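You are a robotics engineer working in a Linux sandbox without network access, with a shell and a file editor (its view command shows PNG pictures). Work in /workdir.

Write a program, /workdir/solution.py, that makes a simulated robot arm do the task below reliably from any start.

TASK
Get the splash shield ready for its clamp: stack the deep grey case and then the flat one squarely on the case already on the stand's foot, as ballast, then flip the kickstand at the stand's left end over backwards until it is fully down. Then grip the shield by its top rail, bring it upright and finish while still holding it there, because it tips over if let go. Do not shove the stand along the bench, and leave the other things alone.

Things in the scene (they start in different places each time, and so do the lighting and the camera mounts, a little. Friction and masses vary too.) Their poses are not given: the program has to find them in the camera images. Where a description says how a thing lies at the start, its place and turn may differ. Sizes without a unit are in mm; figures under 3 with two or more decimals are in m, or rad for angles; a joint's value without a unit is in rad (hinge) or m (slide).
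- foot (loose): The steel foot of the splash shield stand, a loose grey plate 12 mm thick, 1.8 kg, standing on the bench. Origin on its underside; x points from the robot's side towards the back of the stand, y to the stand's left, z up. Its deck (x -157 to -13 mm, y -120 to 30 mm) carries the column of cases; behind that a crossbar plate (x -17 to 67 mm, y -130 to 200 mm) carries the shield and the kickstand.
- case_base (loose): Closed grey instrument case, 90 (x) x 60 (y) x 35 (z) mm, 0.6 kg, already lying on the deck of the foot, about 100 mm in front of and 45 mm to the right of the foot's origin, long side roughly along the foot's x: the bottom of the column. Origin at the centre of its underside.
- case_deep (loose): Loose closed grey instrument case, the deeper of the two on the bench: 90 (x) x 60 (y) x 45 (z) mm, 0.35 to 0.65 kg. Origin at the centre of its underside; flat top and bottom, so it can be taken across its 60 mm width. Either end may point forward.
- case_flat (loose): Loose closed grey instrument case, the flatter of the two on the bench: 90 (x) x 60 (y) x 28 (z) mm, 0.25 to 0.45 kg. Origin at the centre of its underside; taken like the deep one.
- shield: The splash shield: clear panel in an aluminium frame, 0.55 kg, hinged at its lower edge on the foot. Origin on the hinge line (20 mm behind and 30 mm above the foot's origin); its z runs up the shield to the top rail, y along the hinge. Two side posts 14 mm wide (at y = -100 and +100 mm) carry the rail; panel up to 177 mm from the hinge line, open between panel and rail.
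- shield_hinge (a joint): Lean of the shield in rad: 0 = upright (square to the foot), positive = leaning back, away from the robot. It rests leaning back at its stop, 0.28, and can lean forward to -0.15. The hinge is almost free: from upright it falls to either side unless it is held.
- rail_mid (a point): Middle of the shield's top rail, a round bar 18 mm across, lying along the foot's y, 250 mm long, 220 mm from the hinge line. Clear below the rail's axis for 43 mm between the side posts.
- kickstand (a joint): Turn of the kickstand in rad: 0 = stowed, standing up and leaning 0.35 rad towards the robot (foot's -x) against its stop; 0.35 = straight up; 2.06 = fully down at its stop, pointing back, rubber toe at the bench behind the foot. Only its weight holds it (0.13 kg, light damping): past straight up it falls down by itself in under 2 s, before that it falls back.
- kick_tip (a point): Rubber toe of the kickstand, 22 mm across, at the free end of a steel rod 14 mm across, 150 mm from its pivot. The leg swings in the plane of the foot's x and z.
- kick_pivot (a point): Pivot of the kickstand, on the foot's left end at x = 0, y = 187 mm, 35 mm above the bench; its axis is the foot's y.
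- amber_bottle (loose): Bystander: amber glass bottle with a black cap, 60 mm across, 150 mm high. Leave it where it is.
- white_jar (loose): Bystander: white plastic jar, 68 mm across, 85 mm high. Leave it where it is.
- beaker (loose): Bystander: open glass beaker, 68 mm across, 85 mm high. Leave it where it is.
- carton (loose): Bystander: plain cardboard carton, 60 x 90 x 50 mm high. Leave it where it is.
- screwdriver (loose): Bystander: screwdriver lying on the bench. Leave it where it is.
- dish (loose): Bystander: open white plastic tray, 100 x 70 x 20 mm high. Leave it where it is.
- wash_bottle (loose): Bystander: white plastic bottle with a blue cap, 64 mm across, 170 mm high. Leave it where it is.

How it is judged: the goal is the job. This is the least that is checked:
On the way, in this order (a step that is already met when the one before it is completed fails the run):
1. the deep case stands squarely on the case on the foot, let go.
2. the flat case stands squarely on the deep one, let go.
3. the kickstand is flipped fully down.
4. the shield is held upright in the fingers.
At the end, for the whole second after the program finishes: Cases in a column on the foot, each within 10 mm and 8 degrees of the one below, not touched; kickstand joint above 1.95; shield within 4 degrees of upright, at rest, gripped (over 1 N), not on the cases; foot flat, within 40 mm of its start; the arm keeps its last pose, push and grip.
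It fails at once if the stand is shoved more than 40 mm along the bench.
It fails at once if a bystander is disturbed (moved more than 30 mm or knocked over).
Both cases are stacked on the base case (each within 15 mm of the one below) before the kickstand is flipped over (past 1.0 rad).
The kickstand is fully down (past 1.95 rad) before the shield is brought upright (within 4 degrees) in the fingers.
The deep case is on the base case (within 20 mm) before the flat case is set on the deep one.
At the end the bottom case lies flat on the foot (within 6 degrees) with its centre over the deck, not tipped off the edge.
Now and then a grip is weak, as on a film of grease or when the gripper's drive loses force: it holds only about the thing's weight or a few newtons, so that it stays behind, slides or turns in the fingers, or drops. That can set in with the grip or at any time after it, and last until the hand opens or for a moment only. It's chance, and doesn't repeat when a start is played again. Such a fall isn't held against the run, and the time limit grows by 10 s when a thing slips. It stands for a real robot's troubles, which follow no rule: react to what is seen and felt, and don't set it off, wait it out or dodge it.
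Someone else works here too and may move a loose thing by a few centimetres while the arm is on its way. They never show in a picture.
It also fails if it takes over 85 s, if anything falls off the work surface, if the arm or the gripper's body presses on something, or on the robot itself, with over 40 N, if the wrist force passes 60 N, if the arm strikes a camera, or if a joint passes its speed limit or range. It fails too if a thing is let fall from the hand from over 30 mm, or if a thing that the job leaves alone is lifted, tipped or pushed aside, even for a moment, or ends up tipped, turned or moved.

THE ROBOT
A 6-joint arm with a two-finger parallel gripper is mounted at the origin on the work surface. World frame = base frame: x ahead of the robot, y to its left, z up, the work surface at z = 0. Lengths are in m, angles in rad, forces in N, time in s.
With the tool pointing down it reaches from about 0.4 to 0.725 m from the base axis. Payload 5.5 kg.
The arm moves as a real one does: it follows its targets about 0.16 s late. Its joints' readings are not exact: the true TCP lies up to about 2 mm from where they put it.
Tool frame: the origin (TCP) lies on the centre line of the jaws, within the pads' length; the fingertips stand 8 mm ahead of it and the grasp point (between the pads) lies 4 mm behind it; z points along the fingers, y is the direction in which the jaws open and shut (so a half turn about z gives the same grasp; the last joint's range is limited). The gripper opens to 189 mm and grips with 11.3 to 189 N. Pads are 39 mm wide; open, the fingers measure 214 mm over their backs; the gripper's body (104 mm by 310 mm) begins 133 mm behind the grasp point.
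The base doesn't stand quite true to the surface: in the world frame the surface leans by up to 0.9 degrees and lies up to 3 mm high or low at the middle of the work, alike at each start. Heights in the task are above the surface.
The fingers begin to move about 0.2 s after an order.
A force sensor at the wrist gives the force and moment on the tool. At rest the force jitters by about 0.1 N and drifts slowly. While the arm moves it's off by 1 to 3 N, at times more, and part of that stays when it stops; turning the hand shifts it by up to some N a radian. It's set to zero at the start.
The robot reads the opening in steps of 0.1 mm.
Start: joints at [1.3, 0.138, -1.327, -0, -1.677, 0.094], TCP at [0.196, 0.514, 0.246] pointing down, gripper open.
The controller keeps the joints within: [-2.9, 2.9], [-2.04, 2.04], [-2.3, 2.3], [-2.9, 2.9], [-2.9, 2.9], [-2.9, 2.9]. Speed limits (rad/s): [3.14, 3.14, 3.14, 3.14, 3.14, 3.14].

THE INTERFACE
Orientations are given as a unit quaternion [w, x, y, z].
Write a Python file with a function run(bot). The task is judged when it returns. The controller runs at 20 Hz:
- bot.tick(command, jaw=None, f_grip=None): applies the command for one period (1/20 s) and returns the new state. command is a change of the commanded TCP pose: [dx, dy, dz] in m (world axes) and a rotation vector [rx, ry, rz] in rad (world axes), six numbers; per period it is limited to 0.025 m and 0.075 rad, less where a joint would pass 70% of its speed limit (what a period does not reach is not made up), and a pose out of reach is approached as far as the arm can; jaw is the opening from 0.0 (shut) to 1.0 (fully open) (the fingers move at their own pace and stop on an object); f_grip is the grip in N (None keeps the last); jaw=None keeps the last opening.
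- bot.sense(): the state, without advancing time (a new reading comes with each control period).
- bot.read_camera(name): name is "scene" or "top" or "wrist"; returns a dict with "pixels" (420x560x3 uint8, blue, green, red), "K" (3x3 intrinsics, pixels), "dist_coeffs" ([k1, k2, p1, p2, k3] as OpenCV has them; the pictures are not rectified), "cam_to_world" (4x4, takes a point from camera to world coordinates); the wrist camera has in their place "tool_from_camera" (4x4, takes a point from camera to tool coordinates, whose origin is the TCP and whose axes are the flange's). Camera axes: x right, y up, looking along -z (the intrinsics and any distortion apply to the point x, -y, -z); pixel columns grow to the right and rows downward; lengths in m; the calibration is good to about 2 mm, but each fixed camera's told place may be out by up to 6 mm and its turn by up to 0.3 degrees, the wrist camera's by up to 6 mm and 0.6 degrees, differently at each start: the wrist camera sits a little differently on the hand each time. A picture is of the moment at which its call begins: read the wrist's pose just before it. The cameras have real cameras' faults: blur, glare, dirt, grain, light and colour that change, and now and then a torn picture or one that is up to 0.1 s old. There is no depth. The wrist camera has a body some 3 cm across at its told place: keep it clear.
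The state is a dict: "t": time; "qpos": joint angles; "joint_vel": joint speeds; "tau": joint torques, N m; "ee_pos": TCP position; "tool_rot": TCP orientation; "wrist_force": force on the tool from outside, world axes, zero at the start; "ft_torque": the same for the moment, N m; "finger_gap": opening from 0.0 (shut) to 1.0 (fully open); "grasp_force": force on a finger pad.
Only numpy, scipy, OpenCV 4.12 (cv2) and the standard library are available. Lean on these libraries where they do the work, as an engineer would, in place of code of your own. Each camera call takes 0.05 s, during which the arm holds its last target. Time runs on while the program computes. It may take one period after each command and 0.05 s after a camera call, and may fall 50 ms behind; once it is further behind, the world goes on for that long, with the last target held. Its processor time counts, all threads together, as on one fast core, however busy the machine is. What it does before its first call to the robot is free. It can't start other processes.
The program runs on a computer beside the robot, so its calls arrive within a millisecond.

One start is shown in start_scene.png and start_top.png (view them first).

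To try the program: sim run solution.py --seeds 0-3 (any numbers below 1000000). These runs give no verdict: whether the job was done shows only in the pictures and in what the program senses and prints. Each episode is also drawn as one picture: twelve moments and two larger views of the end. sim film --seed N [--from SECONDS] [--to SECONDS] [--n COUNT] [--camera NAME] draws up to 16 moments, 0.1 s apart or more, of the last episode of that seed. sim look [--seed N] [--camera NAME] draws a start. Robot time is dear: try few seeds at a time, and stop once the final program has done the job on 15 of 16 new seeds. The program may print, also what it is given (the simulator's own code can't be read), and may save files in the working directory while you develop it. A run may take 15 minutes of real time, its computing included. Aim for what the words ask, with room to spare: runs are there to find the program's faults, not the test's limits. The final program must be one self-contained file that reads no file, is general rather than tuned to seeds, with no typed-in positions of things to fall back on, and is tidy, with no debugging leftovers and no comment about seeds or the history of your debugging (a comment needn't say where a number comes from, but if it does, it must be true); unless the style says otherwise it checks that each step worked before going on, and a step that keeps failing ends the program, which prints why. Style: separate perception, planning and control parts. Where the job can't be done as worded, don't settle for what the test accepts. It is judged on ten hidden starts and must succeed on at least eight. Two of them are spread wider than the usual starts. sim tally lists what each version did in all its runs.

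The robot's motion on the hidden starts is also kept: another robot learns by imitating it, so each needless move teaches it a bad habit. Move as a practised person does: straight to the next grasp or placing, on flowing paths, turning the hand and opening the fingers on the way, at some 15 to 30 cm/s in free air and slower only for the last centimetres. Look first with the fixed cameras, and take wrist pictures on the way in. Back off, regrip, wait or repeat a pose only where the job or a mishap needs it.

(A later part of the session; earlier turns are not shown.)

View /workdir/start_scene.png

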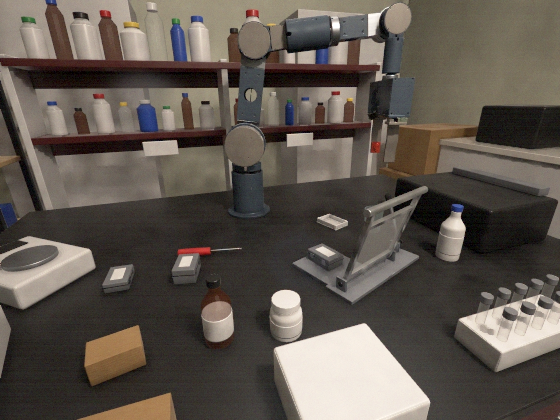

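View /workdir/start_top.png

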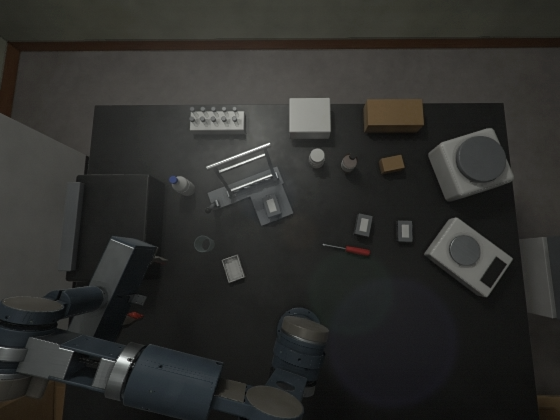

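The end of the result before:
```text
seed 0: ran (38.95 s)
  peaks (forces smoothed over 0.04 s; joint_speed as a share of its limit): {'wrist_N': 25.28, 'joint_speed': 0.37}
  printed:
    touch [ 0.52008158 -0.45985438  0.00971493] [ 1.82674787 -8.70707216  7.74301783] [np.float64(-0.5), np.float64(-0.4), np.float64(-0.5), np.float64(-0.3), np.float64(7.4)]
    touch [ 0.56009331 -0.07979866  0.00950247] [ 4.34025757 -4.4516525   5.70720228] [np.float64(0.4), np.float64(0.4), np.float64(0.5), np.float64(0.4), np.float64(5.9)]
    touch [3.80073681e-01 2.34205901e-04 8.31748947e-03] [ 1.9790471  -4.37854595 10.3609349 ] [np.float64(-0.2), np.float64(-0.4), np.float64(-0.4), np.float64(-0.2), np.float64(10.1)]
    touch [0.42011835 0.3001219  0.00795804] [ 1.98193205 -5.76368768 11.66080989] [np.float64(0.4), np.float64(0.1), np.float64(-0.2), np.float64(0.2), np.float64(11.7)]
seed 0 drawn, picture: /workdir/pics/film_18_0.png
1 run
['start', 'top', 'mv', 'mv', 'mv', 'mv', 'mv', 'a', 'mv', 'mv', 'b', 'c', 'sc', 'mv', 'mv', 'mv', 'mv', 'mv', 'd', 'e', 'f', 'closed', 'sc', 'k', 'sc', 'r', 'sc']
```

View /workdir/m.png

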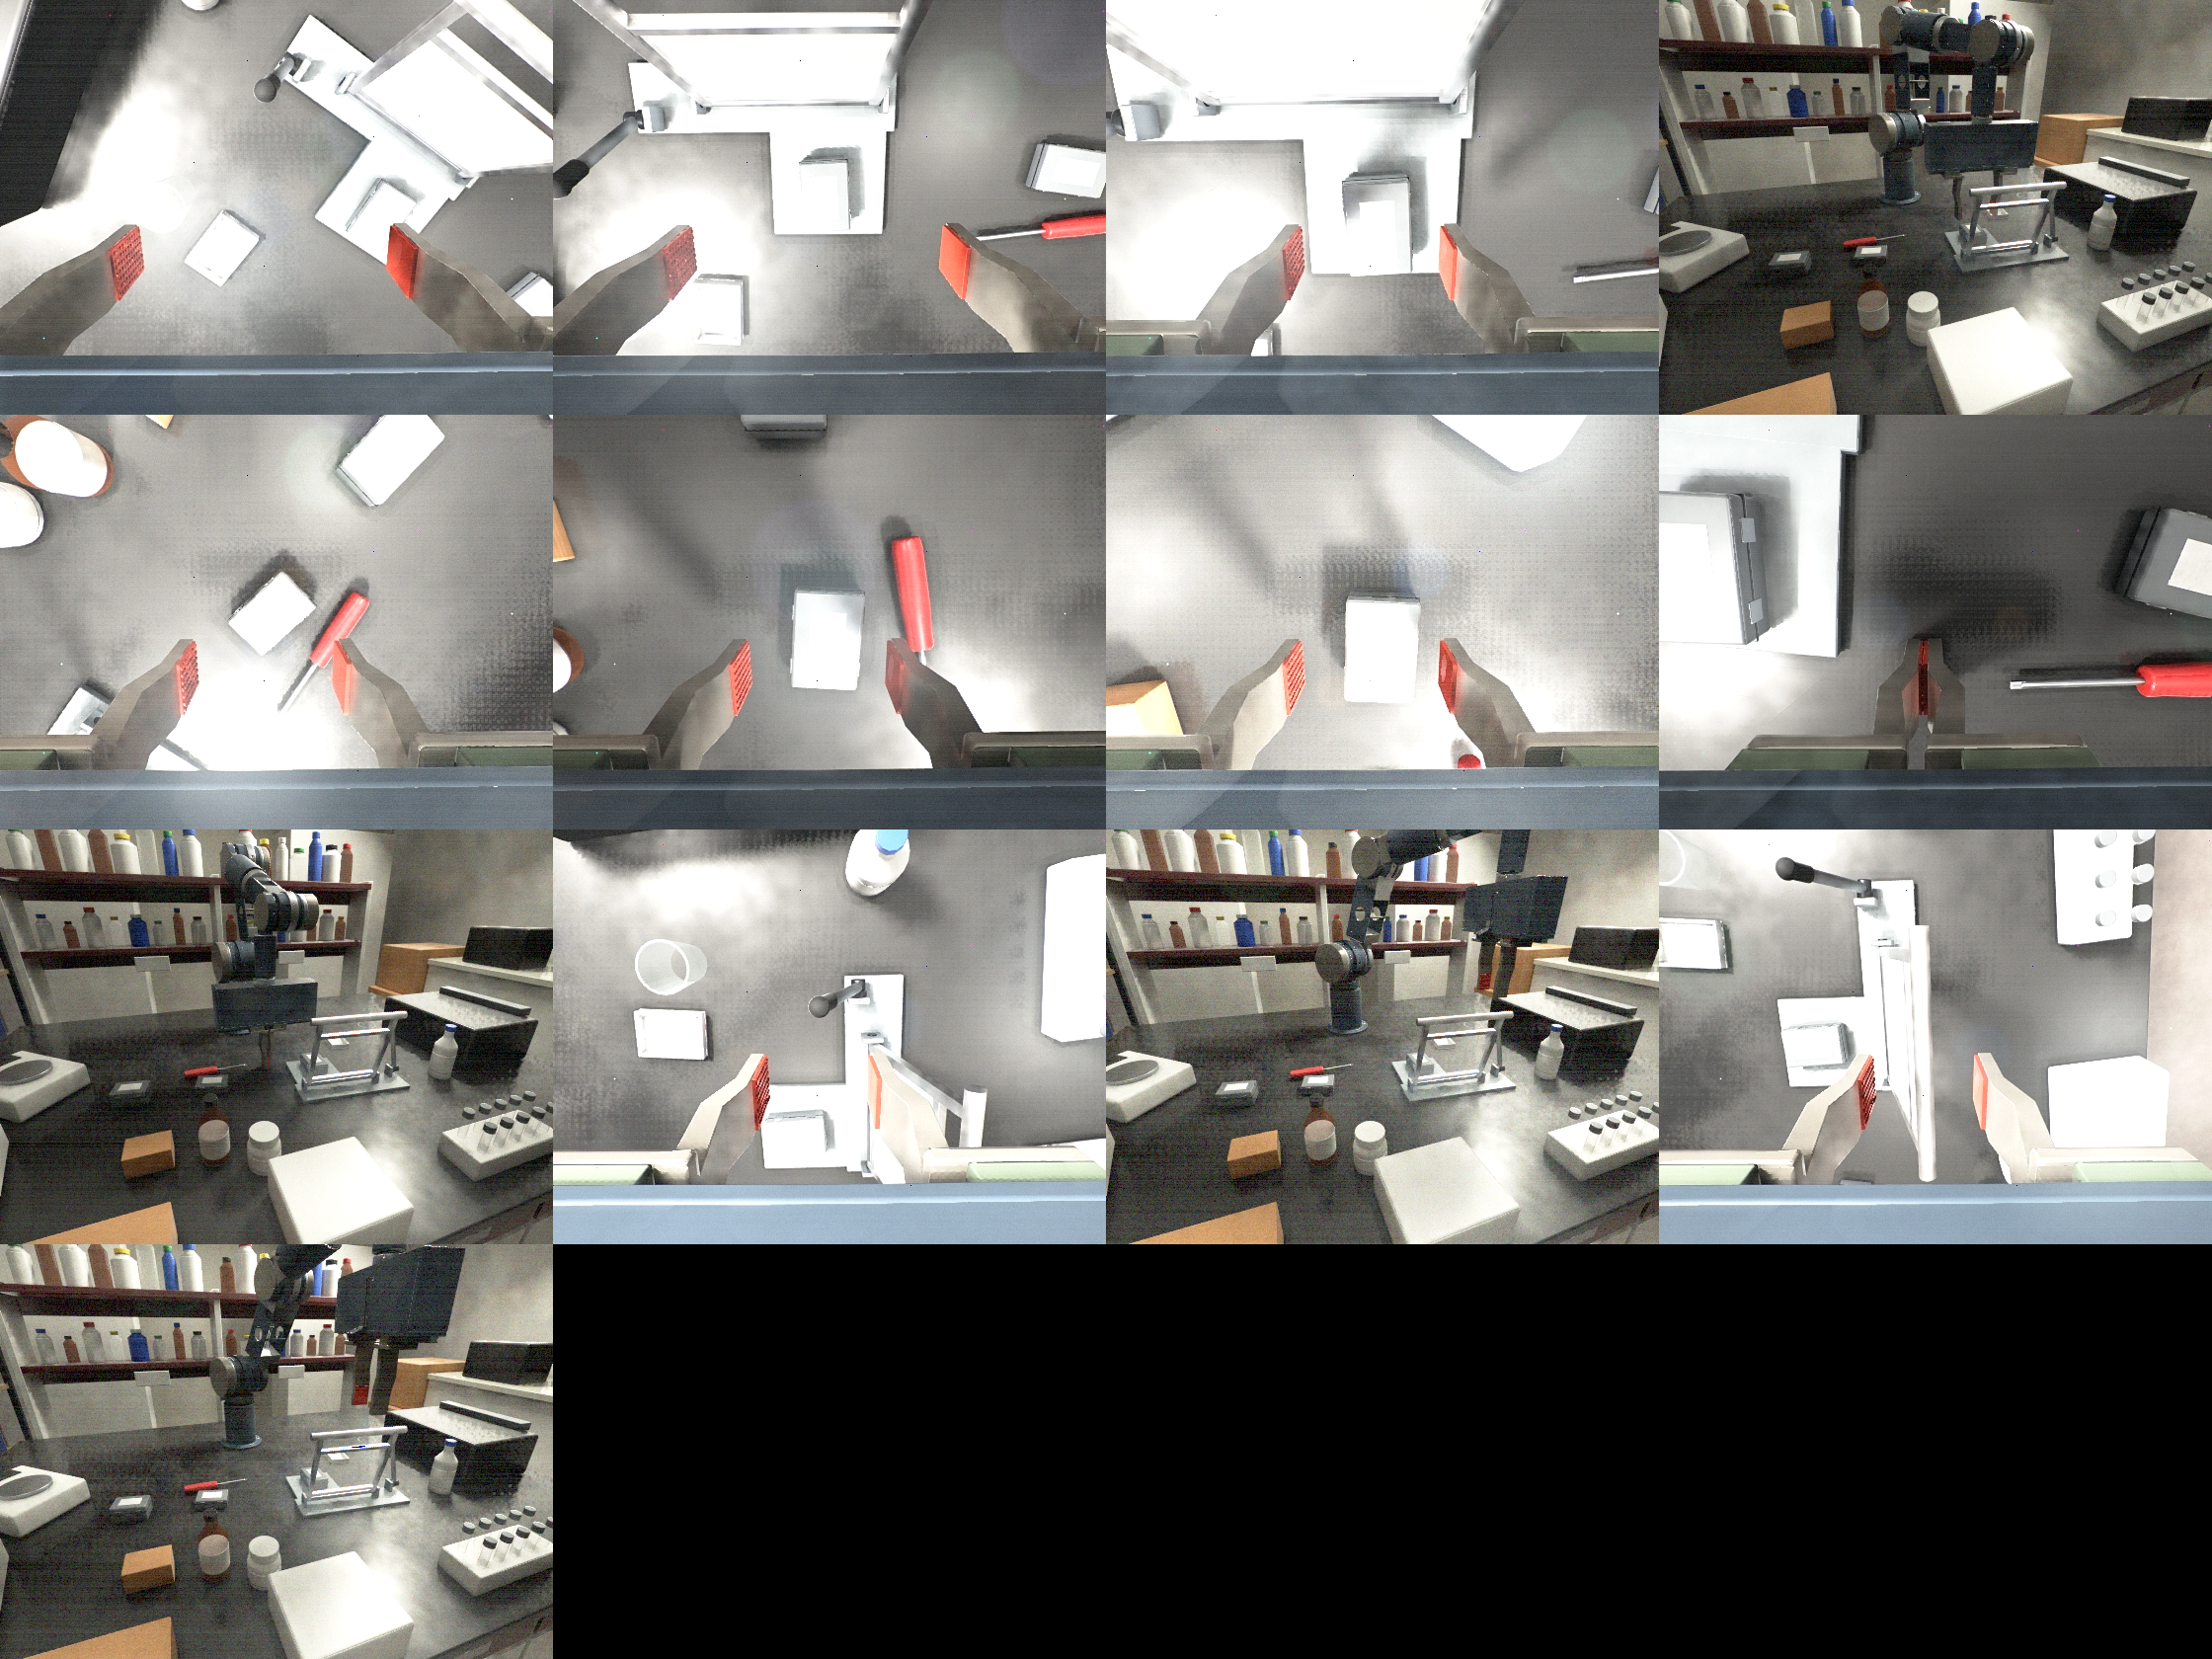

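```bash
cd /workdir; python3 - <<'E'
import pickle,cv2,numpy as np
np.set_printoptions(precision=4,suppress=True,linewidth=180)
log,pics=pickle.load(open('d/p2.pkl','rb'))
for l in log[:50]: print(round(l['t'],2),l['cp'],l['ee_pos']-l['cp'],l['wrist_force'].round(1),l['finger_gap'])
F=np.array([l['wrist_force'] for l in log]); i=np.argmax(F[:,2]>5)
for l in log[i-8:i+8]: print(round(l['t'],2),l['cp'],l['ee_pos'],l['wrist_force'].round(1),l['grasp_force'])
g=np.array([l['finger_gap'] for l in log]); print(g[np.abs(np.gradient(g))>0.002].round(3))
for t,n,s,c in pics:
    if t!='mv': print(t,s['ee_pos'],s['qpos'],s['wrist_force'].round(1))
P={p[0]:p[3]['pixels'] for p in pics}
a=cv2.resize(P['closed'],None,fx=2,fy=2,interpolation=cv2.INTER_CUBIC); b=cv2.resize(P['c'],None,fx=2,fy=2,interpolation=cv2.INTER_CUBIC)
cv2.imwrite('m.png',np.hstack([a,b]))
E
```

View /workdir/m.png

View /workdir/pics/film_18_0.png

```text
0.15 [0.1967 0.5131 0.2461] [-0.0006  0.0005 -0.0001] [ 0.  0. -0.] 1.0002757742893509
0.2 [0.1984 0.5115 0.2463] [-0.0023  0.0022 -0.0002] [-0.1 -0.  -0.1] 1.0002757742893509
0.25 [0.2012 0.5088 0.2466] [-0.005   0.0049 -0.0006] [-1.1  0.6 -0. ] 1.0002757742893509
0.3 [0.2052 0.505  0.247 ] [-0.0079  0.0083 -0.0006] [-1.5  1.4 -0.7] 1.0002757742893509
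0.35 [0.2102 0.5002 0.2475] [-0.0108  0.0117 -0.0003] [-1.3  3.5  1.3] 1.0002757742893509
0.4 [0.2162 0.4945 0.2482] [-0.0137  0.0148 -0.0005] [-2.4  1.5  0.9] 1.0002757742893509
0.5 [0.2231 0.4879 0.2489] [-0.0123  0.0137 -0.0003] [ 0.7 -0.2  0.8] 1.0002757742893509
0.55 [0.2309 0.4804 0.2498] [-0.0163  0.0175 -0.0009] [-1.5  2.  -1.6] 1.0002757742893509
0.6 [0.2395 0.4722 0.2507] [-0.0198  0.021  -0.0014] [-2.3  2.4 -0.4] 1.0002757742893509
0.65 [0.2488 0.4633 0.2517] [-0.0228  0.0236 -0.0018] [-1.6  3.  -0.2] 1.0002757742893509
0.7 [0.2587 0.4539 0.2527] [-0.0253  0.0259 -0.0021] [-2.1  0.8 -0. ] 1.0002757742893509
0.75 [0.2692 0.4439 0.2539] [-0.0272  0.0278 -0.0023] [-3.2 -0.9  0.9] 1.0002757742893509
0.85 [0.28   0.4336 0.255 ] [-0.0208  0.0217 -0.0014] [ 3.1 -3.8  0.7] 1.0002757742893509
0.9 [0.2911 0.423  0.2562] [-0.025   0.0257 -0.0019] [-1.5  0.1 -0.7] 1.0002757742893509
0.95 [0.3024 0.4122 0.2574] [-0.0282  0.0289 -0.0023] [-1.3 -0.1 -1.6] 1.0002757742893509
1.0 [0.3137 0.4014 0.2586] [-0.0302  0.0309 -0.0025] [ 0.8  1.  -1.4] 1.0002757742893509
1.05 [0.325  0.3907 0.2598] [-0.0312  0.032  -0.0026] [1.  0.6 0.7] 1.0002757742893509
1.1 [0.3361 0.3801 0.261 ] [-0.0315  0.0323 -0.0027] [ 1.8 -0.4 -0.6] 1.0002757742893509
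1.2 [0.3469 0.3697 0.2622] [-0.0221  0.0232 -0.0016] [ 5.9 -1.7 -0.3] 1.0002757742893509
1.25 [0.3574 0.3598 0.2633] [-0.025   0.0258 -0.002 ] [0.9 0.4 0.7] 1.0002757742893509
1.3 [0.3673 0.3503 0.2644] [-0.0267  0.0271 -0.0025] [-0.6 -0.1  0. ] 1.0002757742893509
1.35 [0.3766 0.3414 0.2654] [-0.0274  0.0268 -0.0034] [ 1.5  1.6 -2.8] 1.0002757742893509
1.4 [0.3852 0.3332 0.2663] [-0.0273  0.0252 -0.0043] [ 3.1  1.4 -1.2] 1.0002757742893509
1.45 [0.393  0.3258 0.2671] [-0.0267  0.0229 -0.005 ] [ 3.5 -3.6 -2.6] 1.0002757742893509
1.55 [0.3999 0.3191 0.2679] [-0.0181  0.0135 -0.0037] [ 4.8 -2.7  0.6] 1.0002757742893509
1.6 [0.4059 0.3134 0.2685] [-0.0186  0.0138 -0.0036] [ 3.1 -0.4  0.6] 1.0002757742893509
1.65 [0.4109 0.3087 0.269 ] [-0.0181  0.0132 -0.0035] [ 3.6 -0.8  1.3] 1.0002757742893509
1.7 [0.4149 0.3049 0.2695] [-0.0165  0.0117 -0.0033] [ 3.6 -2.2 -0.4] 1.0002757742893509
1.75 [0.4177 0.3022 0.2698] [-0.0141  0.0096 -0.0029] [ 3.9 -1.8 -0.7] 1.0002757742893509
1.8 [0.4194 0.3005 0.2699] [-0.0109  0.0072 -0.0022] [ 3.6 -2.3 -0.3] 1.0002757742893509
1.9 [0.42 0.3  0.27] [-0.0047  0.0025 -0.001 ] [ 5.3 -3.4  0. ] 1.0002757742893509
1.95 [0.42 0.3  0.27] [-0.0028  0.0013 -0.0006] [ 5.3 -2.6 -0.4] 1.0002757742893509
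2.0 [0.42 0.3  0.27] [-0.0017  0.0006 -0.0003] [ 4.3 -2.5  0. ] 1.0002757742893509
2.05 [0.42 0.3  0.27] [-0.001   0.0003 -0.0001] [ 4.4 -2.1 -0.2] 1.0002757742893509
2.1 [0.42 0.3  0.27] [-0.0006  0.0002  0.    ] [ 3.6 -2.1 -0.1] 1.0002757742893509
2.15 [0.42 0.3  0.27] [-0.0005  0.0002  0.0001] [ 3.5 -1.8 -0.6] 1.0002757742893509
2.2 [0.42 0.3  0.27] [-0.0003  0.0002  0.0002] [ 3.4 -2.  -0.4] 1.0002757742893509
2.3 [0.4203 0.2986 0.2696] [-0.0006  0.0016  0.0007] [ 3.3 -1.5 -0.3] 1.0002757742893509
2.35 [0.4214 0.2946 0.2683] [-0.0014  0.0055  0.002 ] [ 2.8 -1.2 -0.6] 1.0002757742893509
2.4 [0.423  0.288  0.2663] [-0.0025  0.0113  0.004 ] [ 2.5 -0.6 -0.8] 1.0002757742893509
2.45 [0.4252 0.2791 0.2635] [-0.0035  0.018   0.0069] [3.6 2.  1.5] 1.0002757742893509
2.5 [0.4279 0.2682 0.2601] [-0.005   0.0242  0.0095] [2.2 0.2 0.8] 1.0002757742893509
2.55 [0.4311 0.2557 0.2561] [-0.0063  0.03    0.0112] [3.  0.4 1. ] 1.0002757742893509
2.65 [0.4345 0.2419 0.2518] [-0.0054  0.0262  0.0099] [ 4.8 -4.   0.2] 1.0002757742893509
2.7 [0.4382 0.2274 0.2473] [-0.0071  0.0329  0.0119] [ 3.1  0.9 -0.8] 1.0002757742893509
2.75 [0.4418 0.2126 0.2427] [-0.0082  0.0379  0.0134] [ 4.9  1.4 -1.5] 1.0002757742893509
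2.8 [0.4455 0.1981 0.2382] [-0.0088  0.0406  0.0143] [ 5.4 -1.5 -1.8] 1.0002757742893509
2.85 [0.4489 0.1843 0.2339] [-0.0089  0.0413  0.0145] [ 5.3 -4.5  1.7] 1.0002757742893509
2.9 [0.4521 0.1718 0.2299] [-0.0085  0.0401  0.0142] [ 5.4 -5.3  0.9] 1.0002757742893509
3.0 [0.4548 0.1609 0.2265] [-0.0053  0.0261  0.0098] [  4.2 -10.2  -0.3] 1.0002757742893509
10.3 [ 0.448 -0.404  0.15 ] [ 0.4467 -0.4001  0.1466] [ -0.9 -14.2   0.8] 0.0
10.35 [ 0.448 -0.404  0.15 ] [ 0.4469 -0.4018  0.1477] [ -1.  -13.8  -0.1] 0.0
10.4 [ 0.448 -0.404  0.15 ] [ 0.4471 -0.4027  0.1485] [ -1.3 -12.3   0.4] 0.0
10.45 [ 0.448 -0.404  0.15 ] [ 0.4474 -0.4032  0.1491] [ -1.  -11.9  -0.2] 0.0
10.5 [ 0.448 -0.404  0.15 ] [ 0.4476 -0.4034  0.1495] [ -0.8 -12.2   0.3] 0.0
10.55 [ 0.448 -0.404  0.147] [ 0.4478 -0.4035  0.1498] [ -0.8 -12.    0.6] 0.0
10.6 [ 0.448  -0.404   0.1383] [ 0.4478 -0.4035  0.1497] [ -0.5 -12.3   0.2] 0.0
10.65 [ 0.448  -0.404   0.1253] [ 0.4481 -0.4038  0.1494] [ -1.9 -11.3   3.9] 0.0
10.7 [ 0.448 -0.404  0.11 ] [ 0.4498 -0.4051  0.1461] [  1.1 -13.7   8.5] 0.0
10.75 [ 0.448  -0.404   0.0947] [ 0.4508 -0.4058  0.1377] [ -0.5 -14.6   5.8] 0.0
10.8 [ 0.448  -0.404   0.0817] [ 0.4511 -0.406   0.1259] [ -2.7 -14.9   2.8] 0.0
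10.85 [ 0.448 -0.404  0.073] [ 0.4511 -0.4061  0.1126] [ -1.7 -14.2  -1.7] 0.0
10.9 [ 0.448 -0.404  0.07 ] [ 0.451  -0.406   0.0998] [  0.7 -13.7  -3.1] 0.0
10.95 [ 0.448 -0.404  0.07 ] [ 0.4507 -0.4057  0.0892] [  0.7 -13.4  -4.4] 0.0
11.0 [ 0.448 -0.404  0.07 ] [ 0.4504 -0.4055  0.0819] [ -0.5 -12.6  -4.1] 0.0
11.05 [ 0.448 -0.404  0.07 ] [ 0.45   -0.4052  0.0775] [  0.4 -11.9  -2.1] 0.0
[1.    0.965 0.902 0.828 0.75  0.671 0.598 0.567 0.556 0.552 0.55  0.516 0.452 0.378 0.3   0.221 0.142 0.063 0.022 0.008 0.003 0.003 0.037 0.101 0.175 0.252 0.331 0.376 0.391
 0.397]
start [0.1961 0.5137 0.246 ] [ 1.2996  0.138  -1.3278  0.0001 -1.6767  0.0936] [0. 0. 0.]
top [0.1961 0.5137 0.246 ] [ 1.2996  0.138  -1.3278  0.0001 -1.6767  0.0936] [ 0. -0.  0.]
a [0.4197 0.3002 0.2702] [ 0.7206  0.0518 -1.3713  0.0001 -1.718   0.2202] [ 3.4 -2.  -0.4]
b [0.4601 0.1407 0.2208] [ 0.4036 -0.0555 -1.5779  0.0001 -1.6185  0.5026] [ 4.8 -5.3 -0.3]
c [0.4603 0.1406 0.1019] [ 0.4033 -0.0347 -1.7971  0.0001 -1.3764  0.5031] [ 5.1 -5.3 -0.8]
sc [0.4603 0.1406 0.1015] [ 0.4033 -0.0342 -1.7974  0.0001 -1.3759  0.5031] [ 5.  -5.5 -0.4]
d [ 0.4556 -0.1857  0.1804] [-0.2815 -0.0264 -1.6308 -0.0009 -1.5371  0.718 ] [  3.3 -10.4  -0.2]
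e [ 0.4582 -0.1866  0.0725] [-0.2817  0.018  -1.8054 -0.001  -1.3144  1.4674] [ -1.4 -12.7   0.3]
f [ 0.4493 -0.4046  0.0728] [-0.6474  0.3094 -1.4769 -0.0009 -1.3528  1.0525] [ -1.5 -11.8  -0.8]
closed [0.3801 0.0002 0.0083] [ 0.1362 -0.2452 -2.18   -0.     -1.206   0.1363] [ 2.  -4.4 10.4]
sc [0.3801 0.0002 0.0083] [ 0.1362 -0.2451 -2.18   -0.     -1.206   0.1363] [ 0.9 -4.  17.9]
k [0.5202 0.3199 0.2705] [ 0.6362  0.3208 -1.0642 -0.0009 -1.7559 -0.8136] [-1.6  0.1  0.3]
sc [0.5203 0.3198 0.2705] [ 0.636   0.3209 -1.0641 -0.0009 -1.756  -0.8139] [-1.4  0.3  0.2]
r [0.6401 0.1699 0.3105] [ 0.3371  0.5305 -0.7047 -0.0001 -1.9059 -1.1124] [-1.5  0.2 -0.3]
sc [0.64   0.17   0.3106] [ 0.3371  0.5307 -0.7043  0.0003 -1.906  -1.1126] [-1.6  0.3 -0.2]
```

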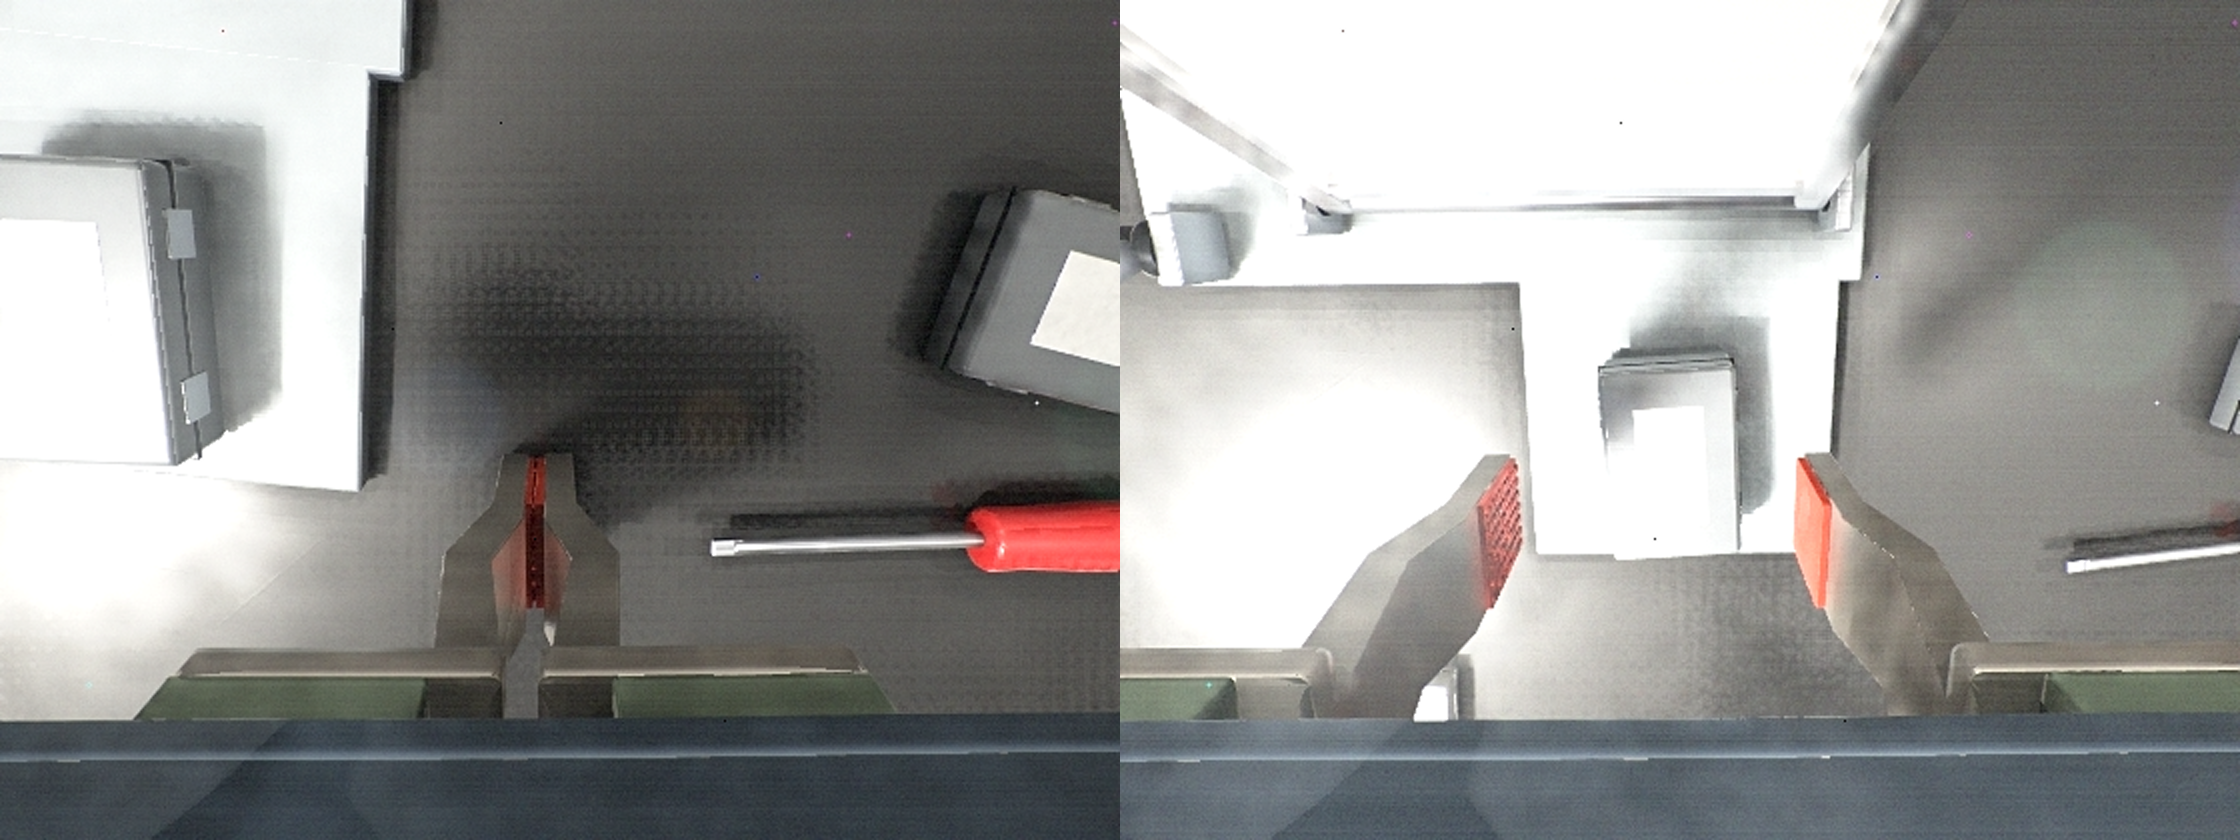

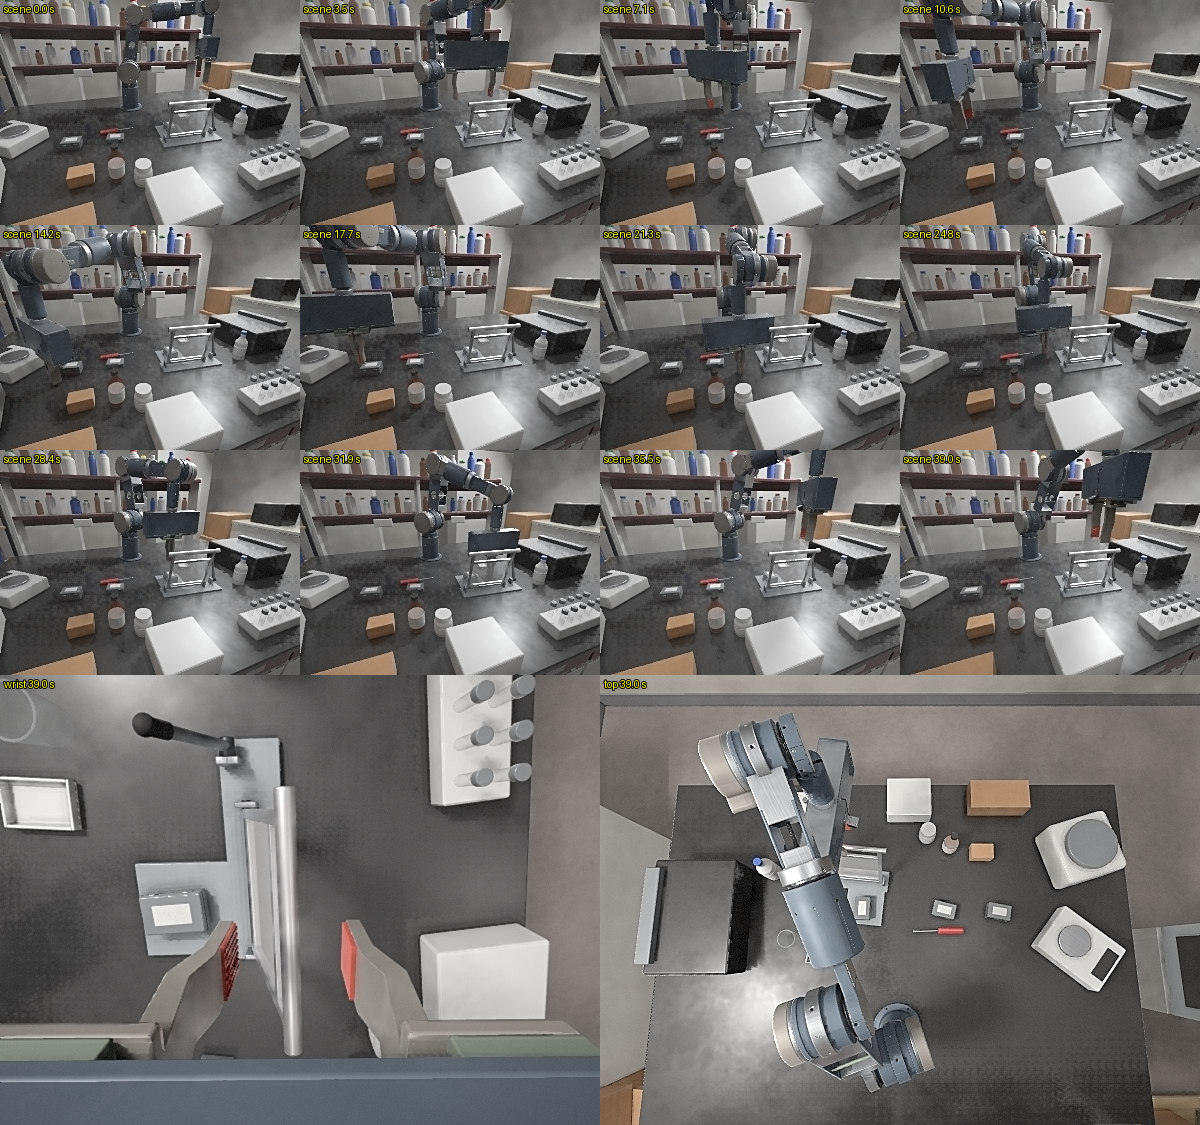

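```bash
cd /workdir; cat > kin.py <<'E'
import pickle,cv2,numpy as np
from scipy.optimize import least_squares
np.set_printoptions(precision=4,suppress=True,linewidth=180)
log,pics=pickle.load(open('d/p2.pkl','rb'))
q=np.array([l['qpos'] for l in log]); p=np.array([l['ee_pos'] for l in log])
def fk(x,q):
    h,a0,l1,l2,e,l3,off,e1=x
    a=q[:,1]; b=q[:,1]-q[:,2]; c=b-q[:,4]
    r=a0+l1*np.sin(a)+e1*np.cos(a)+l2*np.sin(b)+e*np.cos(b)+l3*np.sin(c); z=h+l1*np.cos(a)-e1*np.sin(a)+l2*np.cos(b)-e*np.sin(b)+l3*np.cos(c)
    return np.c_[r*np.cos(q[:,0])-off*np.sin(q[:,0]),r*np.sin(q[:,0])+off*np.cos(q[:,0]),z]
r=least_squares(lambda x:np.r_[(fk(x,q)-p).ravel()],[.3,0,.4,.4,0,.4,-.05,0]); print(r.x,np.abs(r.fun).max(),r.fun.std())
ims=[]
for i in range(16):
    d=pickle.load(open(f'd/s{i}.pkl','rb')); im=d['wrist'][0]['pixels']
    ims.append(cv2.resize(np.hstack([im[210:320,95:160],im[210:320,380:440]]),None,fx=4,fy=4,interpolation=cv2.INTER_CUBIC))
cv2.imwrite('m.png',np.vstack([np.hstack(ims[i:i+4]) for i in range(0,16,4)]))
E
python3 kin.py
```

View /workdir/m.png

```text
[ 0.2933 -0.      0.3725  0.4994 -0.      0.4685 -0.0516 -0.    ] 0.0002850025231512024 0.00012477120690719358
```

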